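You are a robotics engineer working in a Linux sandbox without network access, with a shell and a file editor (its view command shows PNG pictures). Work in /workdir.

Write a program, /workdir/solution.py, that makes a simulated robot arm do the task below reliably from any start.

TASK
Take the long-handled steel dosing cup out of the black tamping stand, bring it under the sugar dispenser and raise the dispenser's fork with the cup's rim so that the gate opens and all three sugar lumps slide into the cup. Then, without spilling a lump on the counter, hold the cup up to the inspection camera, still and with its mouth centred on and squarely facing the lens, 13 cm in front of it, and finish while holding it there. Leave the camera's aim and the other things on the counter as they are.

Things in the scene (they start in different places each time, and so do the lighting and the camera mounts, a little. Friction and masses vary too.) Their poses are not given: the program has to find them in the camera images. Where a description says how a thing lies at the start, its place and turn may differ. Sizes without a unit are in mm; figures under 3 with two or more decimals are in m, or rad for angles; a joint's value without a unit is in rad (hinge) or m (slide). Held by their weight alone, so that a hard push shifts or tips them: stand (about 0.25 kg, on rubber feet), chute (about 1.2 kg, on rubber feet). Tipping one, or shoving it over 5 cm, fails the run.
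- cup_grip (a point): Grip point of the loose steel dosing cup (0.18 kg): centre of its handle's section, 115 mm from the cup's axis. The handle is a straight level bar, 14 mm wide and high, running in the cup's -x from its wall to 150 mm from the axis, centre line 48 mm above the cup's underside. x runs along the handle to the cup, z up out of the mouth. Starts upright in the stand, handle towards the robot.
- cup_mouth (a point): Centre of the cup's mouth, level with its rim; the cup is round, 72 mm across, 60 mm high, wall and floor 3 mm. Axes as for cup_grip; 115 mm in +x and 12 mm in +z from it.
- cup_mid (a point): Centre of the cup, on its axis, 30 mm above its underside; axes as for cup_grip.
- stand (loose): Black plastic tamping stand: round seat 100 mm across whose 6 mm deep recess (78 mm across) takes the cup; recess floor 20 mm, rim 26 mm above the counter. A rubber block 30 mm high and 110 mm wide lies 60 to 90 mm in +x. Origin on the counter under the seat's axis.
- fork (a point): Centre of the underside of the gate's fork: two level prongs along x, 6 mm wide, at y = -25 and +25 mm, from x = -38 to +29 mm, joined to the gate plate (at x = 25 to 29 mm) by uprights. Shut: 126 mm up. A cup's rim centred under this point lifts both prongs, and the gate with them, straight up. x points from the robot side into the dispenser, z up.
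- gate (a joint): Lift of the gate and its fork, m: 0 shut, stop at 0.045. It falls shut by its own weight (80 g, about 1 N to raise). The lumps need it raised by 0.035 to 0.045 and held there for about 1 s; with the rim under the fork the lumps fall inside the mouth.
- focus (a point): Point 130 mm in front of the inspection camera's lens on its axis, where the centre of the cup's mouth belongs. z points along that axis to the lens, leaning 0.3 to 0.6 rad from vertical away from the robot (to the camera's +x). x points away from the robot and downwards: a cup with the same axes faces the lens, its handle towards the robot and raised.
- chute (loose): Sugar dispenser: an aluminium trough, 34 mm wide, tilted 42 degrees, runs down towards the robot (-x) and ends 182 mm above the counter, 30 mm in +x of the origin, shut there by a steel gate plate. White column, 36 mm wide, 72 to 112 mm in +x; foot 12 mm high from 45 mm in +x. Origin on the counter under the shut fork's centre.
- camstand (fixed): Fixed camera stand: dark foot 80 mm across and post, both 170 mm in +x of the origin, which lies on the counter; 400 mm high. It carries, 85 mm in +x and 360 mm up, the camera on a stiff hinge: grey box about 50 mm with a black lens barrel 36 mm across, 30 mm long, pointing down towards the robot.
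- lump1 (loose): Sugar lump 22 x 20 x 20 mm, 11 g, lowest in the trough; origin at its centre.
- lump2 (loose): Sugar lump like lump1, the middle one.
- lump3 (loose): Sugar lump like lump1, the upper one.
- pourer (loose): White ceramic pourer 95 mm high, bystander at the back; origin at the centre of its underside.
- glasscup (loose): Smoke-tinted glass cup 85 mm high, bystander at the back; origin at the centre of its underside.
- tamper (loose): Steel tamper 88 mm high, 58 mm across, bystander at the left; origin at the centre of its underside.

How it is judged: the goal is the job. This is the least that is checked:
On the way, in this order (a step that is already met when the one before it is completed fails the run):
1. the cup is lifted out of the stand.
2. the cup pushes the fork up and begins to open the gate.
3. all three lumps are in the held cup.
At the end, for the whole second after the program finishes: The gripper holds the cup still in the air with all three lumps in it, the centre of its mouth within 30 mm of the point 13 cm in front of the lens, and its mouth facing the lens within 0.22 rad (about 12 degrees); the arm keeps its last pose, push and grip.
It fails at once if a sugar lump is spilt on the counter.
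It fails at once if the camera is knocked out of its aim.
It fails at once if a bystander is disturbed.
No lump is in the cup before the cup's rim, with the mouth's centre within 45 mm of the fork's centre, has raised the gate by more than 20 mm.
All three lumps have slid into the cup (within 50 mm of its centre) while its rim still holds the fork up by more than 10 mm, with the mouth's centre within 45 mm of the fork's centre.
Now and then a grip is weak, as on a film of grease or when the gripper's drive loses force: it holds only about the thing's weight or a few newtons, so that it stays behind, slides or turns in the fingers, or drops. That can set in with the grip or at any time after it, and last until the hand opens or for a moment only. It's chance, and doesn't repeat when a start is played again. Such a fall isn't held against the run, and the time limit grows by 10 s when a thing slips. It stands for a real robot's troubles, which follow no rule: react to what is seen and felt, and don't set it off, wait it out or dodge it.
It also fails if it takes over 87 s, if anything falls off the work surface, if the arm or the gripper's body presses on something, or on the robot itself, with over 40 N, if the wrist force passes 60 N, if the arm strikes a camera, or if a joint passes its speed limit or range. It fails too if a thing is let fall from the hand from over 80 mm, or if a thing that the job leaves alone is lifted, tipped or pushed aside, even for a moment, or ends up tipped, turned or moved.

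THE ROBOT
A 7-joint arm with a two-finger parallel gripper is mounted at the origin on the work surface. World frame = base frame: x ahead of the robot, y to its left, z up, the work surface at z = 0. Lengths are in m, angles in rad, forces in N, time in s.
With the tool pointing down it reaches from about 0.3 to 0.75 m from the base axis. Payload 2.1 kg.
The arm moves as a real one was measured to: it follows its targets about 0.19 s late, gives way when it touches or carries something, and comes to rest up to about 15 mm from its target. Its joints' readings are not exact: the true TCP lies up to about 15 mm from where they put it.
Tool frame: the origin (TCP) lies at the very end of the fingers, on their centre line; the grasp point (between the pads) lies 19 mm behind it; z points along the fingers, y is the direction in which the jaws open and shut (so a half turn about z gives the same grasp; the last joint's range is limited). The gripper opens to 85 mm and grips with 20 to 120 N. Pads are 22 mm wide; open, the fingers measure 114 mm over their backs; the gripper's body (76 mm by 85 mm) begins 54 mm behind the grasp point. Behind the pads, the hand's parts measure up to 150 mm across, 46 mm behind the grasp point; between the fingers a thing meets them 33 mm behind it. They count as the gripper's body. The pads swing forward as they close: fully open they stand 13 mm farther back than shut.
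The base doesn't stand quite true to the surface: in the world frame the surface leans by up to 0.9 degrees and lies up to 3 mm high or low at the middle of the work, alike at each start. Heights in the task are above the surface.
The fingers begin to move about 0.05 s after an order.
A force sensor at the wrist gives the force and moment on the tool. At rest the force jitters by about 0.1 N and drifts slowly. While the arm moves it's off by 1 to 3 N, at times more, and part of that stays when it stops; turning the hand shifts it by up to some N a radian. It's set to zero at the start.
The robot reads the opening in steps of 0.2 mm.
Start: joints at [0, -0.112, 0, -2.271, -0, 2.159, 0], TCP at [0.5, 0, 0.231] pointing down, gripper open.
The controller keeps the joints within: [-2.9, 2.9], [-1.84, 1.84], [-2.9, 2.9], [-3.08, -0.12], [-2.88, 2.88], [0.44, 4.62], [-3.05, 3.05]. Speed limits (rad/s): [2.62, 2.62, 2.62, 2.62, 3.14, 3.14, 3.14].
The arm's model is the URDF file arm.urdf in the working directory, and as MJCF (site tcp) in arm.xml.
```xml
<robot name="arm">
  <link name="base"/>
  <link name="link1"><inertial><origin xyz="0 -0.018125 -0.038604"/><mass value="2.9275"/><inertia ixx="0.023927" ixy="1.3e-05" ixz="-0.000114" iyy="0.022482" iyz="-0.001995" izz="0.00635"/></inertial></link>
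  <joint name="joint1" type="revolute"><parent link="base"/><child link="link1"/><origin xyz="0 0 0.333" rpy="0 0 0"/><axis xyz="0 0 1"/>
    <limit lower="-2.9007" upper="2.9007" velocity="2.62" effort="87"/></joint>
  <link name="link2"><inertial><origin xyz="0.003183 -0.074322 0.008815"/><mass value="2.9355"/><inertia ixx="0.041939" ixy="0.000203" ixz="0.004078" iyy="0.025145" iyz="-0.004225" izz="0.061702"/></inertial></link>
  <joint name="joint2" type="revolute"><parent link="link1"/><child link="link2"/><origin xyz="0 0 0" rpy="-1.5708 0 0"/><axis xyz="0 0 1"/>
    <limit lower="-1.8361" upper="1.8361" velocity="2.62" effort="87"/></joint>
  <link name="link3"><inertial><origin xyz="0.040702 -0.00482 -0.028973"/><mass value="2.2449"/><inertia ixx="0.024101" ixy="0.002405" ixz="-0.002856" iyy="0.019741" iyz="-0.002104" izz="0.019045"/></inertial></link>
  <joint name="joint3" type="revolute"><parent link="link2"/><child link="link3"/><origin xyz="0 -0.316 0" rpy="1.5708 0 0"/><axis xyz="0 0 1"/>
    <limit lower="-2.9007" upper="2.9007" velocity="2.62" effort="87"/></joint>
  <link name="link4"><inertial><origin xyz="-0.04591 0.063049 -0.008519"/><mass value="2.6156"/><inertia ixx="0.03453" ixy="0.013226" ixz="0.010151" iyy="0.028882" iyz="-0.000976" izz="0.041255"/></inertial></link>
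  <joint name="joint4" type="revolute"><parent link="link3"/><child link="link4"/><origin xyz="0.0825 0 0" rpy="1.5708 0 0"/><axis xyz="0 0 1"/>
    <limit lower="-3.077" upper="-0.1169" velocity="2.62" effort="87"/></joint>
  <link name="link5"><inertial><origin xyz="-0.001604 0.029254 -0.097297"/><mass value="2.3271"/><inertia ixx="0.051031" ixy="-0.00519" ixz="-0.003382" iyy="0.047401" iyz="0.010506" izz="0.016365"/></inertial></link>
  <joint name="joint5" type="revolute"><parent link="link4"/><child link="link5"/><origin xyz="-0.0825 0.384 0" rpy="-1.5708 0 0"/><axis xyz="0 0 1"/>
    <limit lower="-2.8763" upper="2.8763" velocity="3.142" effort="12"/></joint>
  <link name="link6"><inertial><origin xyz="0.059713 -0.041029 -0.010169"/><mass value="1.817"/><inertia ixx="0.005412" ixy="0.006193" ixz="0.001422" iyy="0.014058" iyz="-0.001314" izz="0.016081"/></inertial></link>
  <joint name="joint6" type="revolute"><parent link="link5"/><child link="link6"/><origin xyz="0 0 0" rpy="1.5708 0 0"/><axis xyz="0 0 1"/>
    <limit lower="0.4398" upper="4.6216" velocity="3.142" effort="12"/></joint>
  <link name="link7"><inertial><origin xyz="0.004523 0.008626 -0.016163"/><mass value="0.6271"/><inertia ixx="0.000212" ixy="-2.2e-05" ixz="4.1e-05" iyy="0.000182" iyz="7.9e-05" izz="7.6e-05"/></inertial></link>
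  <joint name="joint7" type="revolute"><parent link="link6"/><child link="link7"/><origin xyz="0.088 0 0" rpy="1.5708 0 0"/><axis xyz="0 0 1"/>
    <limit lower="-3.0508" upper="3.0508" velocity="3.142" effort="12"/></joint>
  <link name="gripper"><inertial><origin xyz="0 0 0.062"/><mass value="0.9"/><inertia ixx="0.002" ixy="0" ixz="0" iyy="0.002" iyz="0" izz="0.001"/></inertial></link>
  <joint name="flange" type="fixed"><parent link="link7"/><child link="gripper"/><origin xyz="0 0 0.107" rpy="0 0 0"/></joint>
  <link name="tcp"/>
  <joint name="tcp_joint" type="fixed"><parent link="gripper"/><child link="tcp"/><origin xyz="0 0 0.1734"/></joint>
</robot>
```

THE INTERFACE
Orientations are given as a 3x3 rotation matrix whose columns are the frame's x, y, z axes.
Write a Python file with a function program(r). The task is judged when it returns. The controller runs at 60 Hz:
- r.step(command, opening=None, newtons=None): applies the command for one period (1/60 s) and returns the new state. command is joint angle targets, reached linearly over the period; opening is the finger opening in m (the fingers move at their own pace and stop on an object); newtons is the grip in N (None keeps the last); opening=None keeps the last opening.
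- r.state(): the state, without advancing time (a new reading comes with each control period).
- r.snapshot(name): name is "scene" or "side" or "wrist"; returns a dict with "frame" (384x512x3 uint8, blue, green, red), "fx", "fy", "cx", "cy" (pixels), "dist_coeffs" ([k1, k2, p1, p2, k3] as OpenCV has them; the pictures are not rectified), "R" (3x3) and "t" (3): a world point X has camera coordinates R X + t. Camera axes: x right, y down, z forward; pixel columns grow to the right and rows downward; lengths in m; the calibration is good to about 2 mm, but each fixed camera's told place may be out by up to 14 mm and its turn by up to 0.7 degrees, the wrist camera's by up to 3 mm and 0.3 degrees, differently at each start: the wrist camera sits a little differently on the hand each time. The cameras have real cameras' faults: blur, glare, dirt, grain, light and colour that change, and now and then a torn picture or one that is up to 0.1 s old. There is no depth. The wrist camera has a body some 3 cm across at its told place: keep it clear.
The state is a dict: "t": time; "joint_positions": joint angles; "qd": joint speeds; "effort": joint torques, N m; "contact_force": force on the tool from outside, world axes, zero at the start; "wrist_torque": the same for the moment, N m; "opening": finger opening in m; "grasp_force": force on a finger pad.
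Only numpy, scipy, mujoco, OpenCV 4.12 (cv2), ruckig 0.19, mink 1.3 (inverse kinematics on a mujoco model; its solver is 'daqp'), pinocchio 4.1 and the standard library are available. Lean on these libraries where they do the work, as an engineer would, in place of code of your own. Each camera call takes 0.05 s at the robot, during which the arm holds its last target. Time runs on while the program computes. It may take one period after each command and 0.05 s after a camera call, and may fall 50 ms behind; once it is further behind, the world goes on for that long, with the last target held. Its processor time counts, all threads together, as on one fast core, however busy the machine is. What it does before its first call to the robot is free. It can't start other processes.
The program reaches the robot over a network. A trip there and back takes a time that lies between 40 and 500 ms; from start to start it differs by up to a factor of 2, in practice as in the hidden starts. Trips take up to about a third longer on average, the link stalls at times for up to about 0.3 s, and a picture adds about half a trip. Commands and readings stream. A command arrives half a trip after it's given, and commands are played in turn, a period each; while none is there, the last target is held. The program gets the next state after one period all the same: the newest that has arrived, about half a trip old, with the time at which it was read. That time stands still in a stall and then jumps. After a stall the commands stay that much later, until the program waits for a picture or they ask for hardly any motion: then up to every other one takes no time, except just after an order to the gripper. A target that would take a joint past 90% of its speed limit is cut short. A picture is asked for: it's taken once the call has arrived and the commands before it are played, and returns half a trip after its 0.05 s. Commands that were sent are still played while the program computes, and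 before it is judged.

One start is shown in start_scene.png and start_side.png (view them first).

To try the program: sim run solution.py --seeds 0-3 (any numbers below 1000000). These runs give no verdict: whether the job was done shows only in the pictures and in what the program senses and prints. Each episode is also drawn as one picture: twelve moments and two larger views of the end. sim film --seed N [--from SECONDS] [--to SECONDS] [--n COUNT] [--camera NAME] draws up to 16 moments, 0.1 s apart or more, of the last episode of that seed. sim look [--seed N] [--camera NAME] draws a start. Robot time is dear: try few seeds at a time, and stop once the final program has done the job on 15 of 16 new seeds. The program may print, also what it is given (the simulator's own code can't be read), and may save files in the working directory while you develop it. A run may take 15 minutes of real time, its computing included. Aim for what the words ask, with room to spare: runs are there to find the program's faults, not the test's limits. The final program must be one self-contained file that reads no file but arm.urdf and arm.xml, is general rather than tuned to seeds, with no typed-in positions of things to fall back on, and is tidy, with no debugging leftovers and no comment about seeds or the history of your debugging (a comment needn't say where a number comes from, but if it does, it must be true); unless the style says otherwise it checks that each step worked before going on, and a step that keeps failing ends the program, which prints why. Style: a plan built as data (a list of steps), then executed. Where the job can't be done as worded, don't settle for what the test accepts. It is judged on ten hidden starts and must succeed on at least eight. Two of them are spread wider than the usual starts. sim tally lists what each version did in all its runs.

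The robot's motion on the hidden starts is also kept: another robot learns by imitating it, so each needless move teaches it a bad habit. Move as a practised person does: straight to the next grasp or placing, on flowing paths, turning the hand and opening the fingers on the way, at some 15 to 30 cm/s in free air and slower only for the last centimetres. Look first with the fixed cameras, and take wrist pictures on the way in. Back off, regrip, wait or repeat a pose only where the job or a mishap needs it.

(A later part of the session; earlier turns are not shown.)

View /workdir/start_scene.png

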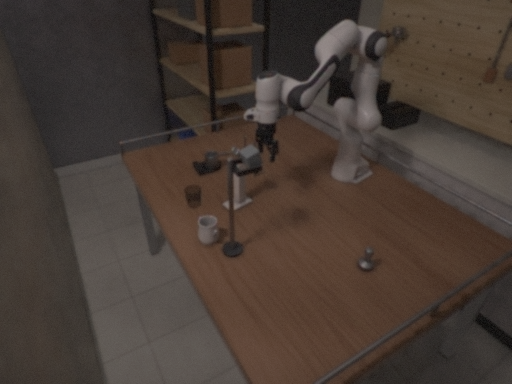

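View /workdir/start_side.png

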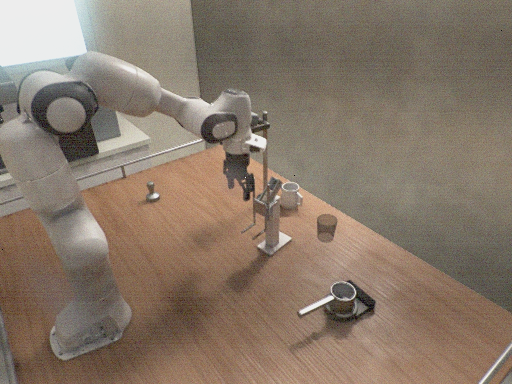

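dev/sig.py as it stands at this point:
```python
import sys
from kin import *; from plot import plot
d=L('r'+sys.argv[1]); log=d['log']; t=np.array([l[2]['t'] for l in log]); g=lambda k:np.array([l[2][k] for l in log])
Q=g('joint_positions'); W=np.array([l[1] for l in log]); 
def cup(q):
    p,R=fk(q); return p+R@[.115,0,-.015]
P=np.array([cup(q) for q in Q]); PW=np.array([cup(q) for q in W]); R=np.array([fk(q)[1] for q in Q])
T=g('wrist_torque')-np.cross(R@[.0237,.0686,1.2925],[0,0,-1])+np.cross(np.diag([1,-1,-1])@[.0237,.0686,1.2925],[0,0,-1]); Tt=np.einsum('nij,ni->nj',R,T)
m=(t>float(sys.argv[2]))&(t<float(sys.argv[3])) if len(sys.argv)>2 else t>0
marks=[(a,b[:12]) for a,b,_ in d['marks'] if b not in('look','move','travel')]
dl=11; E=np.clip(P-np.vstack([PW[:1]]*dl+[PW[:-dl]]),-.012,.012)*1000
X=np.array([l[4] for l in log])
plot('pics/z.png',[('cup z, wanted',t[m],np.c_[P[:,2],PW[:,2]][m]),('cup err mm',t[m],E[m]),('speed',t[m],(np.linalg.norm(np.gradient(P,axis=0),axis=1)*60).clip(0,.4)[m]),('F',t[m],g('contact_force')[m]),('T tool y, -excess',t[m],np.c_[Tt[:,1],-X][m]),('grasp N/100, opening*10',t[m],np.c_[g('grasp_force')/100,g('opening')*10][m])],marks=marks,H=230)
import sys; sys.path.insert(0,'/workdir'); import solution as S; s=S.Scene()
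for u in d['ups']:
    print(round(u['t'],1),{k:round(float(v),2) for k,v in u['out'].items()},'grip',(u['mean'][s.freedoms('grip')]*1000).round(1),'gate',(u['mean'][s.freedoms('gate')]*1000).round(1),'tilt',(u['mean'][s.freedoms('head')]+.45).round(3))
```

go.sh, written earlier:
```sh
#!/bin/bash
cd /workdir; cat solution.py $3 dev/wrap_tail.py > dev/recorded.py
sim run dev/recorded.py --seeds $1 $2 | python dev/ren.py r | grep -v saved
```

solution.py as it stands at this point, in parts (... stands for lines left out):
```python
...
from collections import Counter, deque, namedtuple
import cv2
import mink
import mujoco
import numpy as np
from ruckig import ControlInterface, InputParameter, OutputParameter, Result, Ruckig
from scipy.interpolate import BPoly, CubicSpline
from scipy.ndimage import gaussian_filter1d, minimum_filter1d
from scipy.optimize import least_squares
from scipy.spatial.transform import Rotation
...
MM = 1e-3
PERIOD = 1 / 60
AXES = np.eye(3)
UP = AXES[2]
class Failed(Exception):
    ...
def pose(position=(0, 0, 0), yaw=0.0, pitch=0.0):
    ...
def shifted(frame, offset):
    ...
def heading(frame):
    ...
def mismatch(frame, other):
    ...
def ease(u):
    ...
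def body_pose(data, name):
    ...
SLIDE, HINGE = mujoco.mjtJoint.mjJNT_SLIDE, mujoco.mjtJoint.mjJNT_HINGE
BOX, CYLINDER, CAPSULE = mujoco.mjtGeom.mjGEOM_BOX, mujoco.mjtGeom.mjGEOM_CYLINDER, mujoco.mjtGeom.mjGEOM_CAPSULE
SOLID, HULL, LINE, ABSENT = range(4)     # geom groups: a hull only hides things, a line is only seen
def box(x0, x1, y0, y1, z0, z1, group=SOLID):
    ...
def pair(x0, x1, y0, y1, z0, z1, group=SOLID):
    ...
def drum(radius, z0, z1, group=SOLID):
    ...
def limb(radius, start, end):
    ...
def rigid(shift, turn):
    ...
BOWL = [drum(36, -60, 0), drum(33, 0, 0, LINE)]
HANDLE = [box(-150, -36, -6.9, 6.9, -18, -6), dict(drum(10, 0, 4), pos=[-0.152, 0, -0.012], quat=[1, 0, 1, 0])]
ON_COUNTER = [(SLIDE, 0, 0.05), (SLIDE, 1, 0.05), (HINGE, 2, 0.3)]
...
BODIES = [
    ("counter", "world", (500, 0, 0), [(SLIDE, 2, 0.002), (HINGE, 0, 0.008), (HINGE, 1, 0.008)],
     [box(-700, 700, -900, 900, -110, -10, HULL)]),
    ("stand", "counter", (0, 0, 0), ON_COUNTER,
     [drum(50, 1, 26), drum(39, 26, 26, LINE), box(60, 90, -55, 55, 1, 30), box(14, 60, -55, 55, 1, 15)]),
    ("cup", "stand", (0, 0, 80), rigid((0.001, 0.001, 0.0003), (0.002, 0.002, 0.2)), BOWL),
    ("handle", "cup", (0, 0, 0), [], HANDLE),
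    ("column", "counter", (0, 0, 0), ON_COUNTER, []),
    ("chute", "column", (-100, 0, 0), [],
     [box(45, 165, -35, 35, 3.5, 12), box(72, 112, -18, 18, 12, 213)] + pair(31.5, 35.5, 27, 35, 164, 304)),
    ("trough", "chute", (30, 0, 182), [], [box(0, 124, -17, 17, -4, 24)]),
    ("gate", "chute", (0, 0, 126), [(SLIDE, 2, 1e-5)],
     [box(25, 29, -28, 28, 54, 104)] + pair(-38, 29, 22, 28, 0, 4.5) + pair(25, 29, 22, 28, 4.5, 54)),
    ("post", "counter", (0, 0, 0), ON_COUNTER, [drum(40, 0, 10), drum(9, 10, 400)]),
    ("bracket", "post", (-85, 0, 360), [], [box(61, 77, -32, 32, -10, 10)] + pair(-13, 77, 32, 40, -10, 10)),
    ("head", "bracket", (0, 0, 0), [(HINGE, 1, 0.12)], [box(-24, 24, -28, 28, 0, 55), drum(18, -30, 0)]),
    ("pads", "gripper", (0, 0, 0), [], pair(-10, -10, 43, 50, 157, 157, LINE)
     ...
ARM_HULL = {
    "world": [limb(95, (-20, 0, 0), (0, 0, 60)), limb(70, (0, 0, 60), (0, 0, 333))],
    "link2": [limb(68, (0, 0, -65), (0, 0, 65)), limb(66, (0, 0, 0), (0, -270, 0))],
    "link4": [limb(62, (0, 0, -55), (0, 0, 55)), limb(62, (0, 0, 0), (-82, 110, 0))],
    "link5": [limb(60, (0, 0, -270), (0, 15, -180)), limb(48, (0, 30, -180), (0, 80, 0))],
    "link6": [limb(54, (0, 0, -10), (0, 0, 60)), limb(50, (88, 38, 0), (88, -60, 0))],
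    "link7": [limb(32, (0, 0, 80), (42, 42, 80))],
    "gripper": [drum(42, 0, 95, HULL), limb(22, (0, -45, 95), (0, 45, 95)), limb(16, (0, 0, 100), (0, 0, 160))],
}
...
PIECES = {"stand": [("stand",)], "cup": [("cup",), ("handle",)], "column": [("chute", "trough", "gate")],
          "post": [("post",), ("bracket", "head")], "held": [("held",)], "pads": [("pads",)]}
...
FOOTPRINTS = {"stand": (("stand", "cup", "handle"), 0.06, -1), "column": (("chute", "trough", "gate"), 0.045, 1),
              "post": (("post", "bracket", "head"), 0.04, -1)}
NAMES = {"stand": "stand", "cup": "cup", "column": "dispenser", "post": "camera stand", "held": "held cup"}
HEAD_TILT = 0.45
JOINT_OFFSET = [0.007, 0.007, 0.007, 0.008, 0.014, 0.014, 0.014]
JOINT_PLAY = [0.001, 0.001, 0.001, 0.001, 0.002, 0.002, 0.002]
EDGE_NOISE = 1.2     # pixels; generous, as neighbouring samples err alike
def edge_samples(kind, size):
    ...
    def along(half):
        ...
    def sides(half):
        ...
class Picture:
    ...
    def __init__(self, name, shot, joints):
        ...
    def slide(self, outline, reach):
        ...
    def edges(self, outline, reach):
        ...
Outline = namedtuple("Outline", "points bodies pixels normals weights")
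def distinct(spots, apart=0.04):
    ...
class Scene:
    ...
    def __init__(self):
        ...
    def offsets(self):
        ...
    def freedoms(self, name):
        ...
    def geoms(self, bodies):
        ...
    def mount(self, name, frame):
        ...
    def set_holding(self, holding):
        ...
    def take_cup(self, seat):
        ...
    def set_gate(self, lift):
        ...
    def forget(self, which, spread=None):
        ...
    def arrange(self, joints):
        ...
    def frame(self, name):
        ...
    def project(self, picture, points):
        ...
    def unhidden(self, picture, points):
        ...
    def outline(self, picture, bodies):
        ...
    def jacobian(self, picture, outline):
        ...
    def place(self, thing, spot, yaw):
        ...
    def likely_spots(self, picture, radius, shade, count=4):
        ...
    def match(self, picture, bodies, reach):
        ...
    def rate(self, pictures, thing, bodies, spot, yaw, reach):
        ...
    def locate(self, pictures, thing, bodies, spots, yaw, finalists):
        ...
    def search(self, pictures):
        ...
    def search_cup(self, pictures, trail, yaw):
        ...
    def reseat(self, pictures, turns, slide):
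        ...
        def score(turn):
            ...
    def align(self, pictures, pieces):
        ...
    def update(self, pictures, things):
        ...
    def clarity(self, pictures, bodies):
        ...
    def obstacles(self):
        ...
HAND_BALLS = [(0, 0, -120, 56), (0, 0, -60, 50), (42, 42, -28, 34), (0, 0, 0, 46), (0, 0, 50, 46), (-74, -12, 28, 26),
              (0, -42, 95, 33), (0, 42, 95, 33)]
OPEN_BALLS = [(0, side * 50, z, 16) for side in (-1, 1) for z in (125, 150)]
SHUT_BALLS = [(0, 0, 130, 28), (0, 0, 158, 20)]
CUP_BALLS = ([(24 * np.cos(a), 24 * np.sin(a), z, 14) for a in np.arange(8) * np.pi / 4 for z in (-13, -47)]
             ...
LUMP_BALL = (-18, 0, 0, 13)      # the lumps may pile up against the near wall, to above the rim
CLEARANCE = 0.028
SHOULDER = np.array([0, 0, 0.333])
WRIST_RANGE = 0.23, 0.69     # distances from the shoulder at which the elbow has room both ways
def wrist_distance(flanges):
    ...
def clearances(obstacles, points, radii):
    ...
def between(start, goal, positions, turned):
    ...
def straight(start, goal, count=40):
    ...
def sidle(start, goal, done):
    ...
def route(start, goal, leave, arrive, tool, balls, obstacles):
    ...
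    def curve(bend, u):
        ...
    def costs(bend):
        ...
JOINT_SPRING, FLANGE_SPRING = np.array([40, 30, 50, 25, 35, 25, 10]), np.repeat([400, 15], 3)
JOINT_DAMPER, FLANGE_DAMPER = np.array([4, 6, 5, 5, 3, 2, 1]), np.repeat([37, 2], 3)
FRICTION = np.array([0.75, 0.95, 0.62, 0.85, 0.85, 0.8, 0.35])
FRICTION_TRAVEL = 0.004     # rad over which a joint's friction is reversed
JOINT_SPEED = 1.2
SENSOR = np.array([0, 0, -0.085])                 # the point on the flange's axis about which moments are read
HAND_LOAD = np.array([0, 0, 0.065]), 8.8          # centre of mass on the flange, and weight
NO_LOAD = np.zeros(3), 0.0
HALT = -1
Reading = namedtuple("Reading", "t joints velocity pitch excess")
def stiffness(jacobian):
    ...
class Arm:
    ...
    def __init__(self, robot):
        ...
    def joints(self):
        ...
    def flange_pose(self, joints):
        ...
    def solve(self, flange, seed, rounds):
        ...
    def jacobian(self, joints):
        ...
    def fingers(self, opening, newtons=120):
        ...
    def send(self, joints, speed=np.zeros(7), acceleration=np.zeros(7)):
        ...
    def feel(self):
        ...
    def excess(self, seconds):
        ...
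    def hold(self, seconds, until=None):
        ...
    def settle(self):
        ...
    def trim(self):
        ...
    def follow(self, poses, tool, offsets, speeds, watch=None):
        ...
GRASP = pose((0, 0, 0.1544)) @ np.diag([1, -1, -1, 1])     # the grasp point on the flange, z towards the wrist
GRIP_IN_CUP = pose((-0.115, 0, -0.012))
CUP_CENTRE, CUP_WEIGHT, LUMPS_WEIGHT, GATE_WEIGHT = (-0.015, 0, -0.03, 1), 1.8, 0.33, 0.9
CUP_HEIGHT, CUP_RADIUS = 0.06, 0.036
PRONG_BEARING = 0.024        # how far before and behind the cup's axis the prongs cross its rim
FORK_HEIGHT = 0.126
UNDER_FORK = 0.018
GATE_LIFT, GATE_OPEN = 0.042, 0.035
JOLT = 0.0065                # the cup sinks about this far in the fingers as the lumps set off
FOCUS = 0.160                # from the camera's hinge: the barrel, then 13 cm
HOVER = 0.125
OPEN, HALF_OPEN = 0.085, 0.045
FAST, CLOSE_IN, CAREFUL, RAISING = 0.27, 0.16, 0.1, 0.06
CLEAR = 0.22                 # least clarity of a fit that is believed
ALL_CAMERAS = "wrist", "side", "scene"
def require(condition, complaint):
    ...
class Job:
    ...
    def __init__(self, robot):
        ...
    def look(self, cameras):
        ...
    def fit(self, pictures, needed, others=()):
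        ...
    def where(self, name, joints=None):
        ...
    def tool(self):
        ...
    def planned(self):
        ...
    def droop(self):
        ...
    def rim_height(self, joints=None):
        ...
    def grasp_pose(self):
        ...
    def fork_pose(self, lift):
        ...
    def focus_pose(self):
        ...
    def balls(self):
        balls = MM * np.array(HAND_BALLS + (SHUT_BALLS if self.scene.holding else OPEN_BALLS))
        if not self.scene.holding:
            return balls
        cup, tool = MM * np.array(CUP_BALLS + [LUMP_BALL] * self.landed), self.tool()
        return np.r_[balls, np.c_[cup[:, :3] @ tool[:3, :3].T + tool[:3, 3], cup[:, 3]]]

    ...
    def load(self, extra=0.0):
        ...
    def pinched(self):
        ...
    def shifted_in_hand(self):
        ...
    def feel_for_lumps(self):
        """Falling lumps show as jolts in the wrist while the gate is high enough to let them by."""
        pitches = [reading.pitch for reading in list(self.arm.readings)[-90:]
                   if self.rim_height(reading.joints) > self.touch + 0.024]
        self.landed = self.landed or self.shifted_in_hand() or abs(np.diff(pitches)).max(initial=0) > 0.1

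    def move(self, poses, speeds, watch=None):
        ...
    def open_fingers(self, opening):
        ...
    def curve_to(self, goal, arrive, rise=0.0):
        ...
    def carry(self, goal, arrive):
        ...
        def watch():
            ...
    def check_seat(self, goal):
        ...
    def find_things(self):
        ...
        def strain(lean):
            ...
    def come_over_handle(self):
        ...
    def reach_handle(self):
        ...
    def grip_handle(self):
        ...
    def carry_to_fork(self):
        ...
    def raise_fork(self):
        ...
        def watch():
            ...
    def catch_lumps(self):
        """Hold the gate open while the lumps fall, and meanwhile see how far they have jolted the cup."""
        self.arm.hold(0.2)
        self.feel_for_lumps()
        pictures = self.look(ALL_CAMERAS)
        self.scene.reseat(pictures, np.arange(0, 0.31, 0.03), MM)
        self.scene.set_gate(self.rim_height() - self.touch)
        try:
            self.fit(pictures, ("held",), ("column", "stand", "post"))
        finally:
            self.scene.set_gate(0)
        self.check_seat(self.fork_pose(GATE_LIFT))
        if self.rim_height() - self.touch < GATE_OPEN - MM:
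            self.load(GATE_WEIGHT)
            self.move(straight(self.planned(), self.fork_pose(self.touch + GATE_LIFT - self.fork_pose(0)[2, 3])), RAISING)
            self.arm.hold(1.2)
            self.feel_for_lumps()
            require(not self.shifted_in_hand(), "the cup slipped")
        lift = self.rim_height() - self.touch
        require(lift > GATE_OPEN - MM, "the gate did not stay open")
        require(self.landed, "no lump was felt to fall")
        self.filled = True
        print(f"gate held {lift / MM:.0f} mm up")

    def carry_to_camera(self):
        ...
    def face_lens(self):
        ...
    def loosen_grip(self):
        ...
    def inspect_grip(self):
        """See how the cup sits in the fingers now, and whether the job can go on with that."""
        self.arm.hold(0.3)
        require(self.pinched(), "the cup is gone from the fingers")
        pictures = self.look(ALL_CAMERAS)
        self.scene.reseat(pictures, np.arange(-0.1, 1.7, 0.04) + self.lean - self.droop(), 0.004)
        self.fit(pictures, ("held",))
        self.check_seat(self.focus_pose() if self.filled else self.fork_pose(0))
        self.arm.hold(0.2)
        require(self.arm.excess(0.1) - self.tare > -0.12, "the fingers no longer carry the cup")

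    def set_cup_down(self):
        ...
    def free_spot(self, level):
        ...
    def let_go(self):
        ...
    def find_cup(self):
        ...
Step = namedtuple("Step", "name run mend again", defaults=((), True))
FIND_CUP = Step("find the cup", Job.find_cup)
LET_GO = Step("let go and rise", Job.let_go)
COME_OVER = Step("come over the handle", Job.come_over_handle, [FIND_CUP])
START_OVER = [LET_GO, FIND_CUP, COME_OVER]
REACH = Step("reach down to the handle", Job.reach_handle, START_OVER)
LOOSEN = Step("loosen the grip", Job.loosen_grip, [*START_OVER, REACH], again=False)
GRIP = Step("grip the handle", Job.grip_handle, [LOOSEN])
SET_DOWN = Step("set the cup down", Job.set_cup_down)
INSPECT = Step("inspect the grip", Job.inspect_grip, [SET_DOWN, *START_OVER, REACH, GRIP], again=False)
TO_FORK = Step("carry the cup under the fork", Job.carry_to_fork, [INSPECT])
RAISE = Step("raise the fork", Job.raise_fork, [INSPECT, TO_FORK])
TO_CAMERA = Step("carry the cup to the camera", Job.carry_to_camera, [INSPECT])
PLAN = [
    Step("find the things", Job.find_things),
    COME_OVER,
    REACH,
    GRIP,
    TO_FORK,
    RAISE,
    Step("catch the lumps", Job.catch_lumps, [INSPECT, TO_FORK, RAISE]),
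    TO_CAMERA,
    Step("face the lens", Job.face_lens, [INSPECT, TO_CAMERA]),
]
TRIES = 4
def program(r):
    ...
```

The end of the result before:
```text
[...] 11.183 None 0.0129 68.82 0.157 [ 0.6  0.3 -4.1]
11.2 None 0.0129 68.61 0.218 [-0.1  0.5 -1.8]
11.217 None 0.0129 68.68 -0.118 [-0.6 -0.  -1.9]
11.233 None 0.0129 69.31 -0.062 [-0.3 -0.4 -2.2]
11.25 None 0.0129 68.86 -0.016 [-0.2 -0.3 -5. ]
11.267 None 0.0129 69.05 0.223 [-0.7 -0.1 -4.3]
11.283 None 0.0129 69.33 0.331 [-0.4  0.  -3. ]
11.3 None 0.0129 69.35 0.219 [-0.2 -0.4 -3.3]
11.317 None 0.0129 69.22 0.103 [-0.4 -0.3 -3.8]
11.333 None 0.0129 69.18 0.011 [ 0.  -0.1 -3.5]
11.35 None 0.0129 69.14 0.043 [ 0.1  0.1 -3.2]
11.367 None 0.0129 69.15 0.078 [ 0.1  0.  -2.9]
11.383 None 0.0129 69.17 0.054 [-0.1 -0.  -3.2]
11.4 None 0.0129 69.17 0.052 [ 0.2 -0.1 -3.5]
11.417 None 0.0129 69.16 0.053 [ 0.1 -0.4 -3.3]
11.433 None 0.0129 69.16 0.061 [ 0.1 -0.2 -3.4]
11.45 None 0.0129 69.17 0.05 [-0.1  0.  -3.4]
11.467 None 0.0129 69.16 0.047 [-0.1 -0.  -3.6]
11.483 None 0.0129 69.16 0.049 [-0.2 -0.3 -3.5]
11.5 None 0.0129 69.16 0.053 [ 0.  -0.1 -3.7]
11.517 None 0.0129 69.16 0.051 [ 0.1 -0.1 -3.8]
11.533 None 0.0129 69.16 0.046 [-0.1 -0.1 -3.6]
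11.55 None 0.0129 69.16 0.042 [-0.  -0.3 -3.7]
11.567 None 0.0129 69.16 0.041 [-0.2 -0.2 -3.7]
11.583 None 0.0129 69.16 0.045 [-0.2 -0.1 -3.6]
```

```bash
cd /workdir && python - <<'E'
s=open('solution.py').read()
def rep(a,b,n=1):
    global s
    assert s.count(a)==n,(a,s.count(a)); s=s.replace(a,b)
rep("CUP_BALLS + [LUMP_BALL] * self.landed)","CUP_BALLS + ([LUMP_BALL] if self.landed else []))")
rep("abs(np.diff(pitches)).max(initial=0) > 0.1","abs(np.diff(pitches)).max(initial=0) > 0.07")
rep('''        pictures = self.look(ALL_CAMERAS)
        self.scene.reseat(pictures, np.arange(0, 0.31, 0.03), MM)
''','''        pictures, droop = self.look(ALL_CAMERAS), self.droop()
        self.scene.reseat(pictures, np.arange(0, 0.31, 0.03), MM)
''')
rep('''            self.scene.set_gate(0)
        self.check_seat''','''            self.scene.set_gate(0)
        self.landed = self.landed or self.droop() > droop + 0.03
        self.check_seat''')
open('solution.py','w').write(s)
E
mk(){ (echo "WHEN,AFTER,FOR,LOOSE='$2',$3,$4,$5"; cat dev/inj_a.py) > dev/inj_$1.py; }
mk lift carry_to_fork 0 9999 "(0.0139,20)"
export OMP_NUM_THREADS=1 OPENBLAS_NUM_THREADS=1; dev/go.sh 3 "" dev/inj_lift.py; python dev/sig.py 3
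```

View /workdir/pics/z.png

```text
seed 3: ran (30.27 s, 1.43 s of it while the program computed)
  peaks (forces smoothed over 0.04 s; joint_speed as a share of its limit): {'wrist_N': 3.89, 'joint_speed': 0.31}
  printed:
    inject at 4.58
    5.4 s, carry the cup under the fork: the cup slipped
    6.5 s, inspect the grip: the grip is weak or empty
    15.2 s, carry the cup under the fork: the cup slipped
    17.9 s, carry the cup under the fork: the cup slipped
    gate held 38 mm up
    holding the cup 5 mm and 0.00 rad from the camera's focus, as seen
    end t 28.8167
seed 3 drawn, picture: /workdir/pics/film_31_3.png
1 run
1.3 {'stand': 0.54, 'column': 0.48, 'post': 0.54, 'cup': 0.58} grip [0. 0. 0. 0. 0. 0.] gate [0.] tilt [0.495]
1.3 {'pads': 0.94, 'stand': 0.81, 'cup': 0.82, 'column': 0.0, 'post': 0.0} grip [0. 0. 0. 0. 0. 0.] gate [0.] tilt [0.493]
2.7 {'cup': 0.96, 'pads': 0.98, 'stand': 0.78, 'column': 0.0, 'post': 0.0} grip [0. 0. 0. 0. 0. 0.] gate [0.] tilt [0.49]
6.6 {'held': 0.59} grip [  1.1  -0.3  -2.    0.5 158.9   2.2] gate [0.] tilt [0.489]
11.4 {'cup': 0.88, 'stand': 0.66} grip [  1.1  -0.3  -2.    0.5 158.8   2.1] gate [0.] tilt [0.488]
12.4 {'cup': 0.98, 'pads': 0.96, 'stand': 0.78, 'column': 0.0, 'post': 0.0} grip [  1.   -0.3  -2.    0.5 159.4   2.2] gate [0.] tilt [0.487]
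16.4 {'held': 0.58} grip [ 1.4 -0.2 -2.1  0.3 69.8  1.9] gate [0.] tilt [0.486]
19.2 {'held': 0.68} grip [ 1.6 -0.2 -3.3  0.8 91.2  2.7] gate [0.] tilt [0.485]
21.4 {'column': 0.5, 'held': 0.69, 'stand': 0.65, 'post': 0.52} grip [ 1.7 -0.2 -3.6  1.3 90.8  2.7] gate [0.] tilt [0.492]
24.3 {'held': 0.61, 'column': 0.49, 'stand': 0.76, 'post': 0.5} grip [  1.6  -0.2  -3.2   1.3 175.8   2.3] gate [38.] tilt [0.5]
28.7 {'post': 0.58, 'held': 0.6, 'column': 0.49, 'stand': 0.6} grip [  1.6  -0.2  -3.3   1.  176.6   2.7] gate [0.] tilt [0.502]
```

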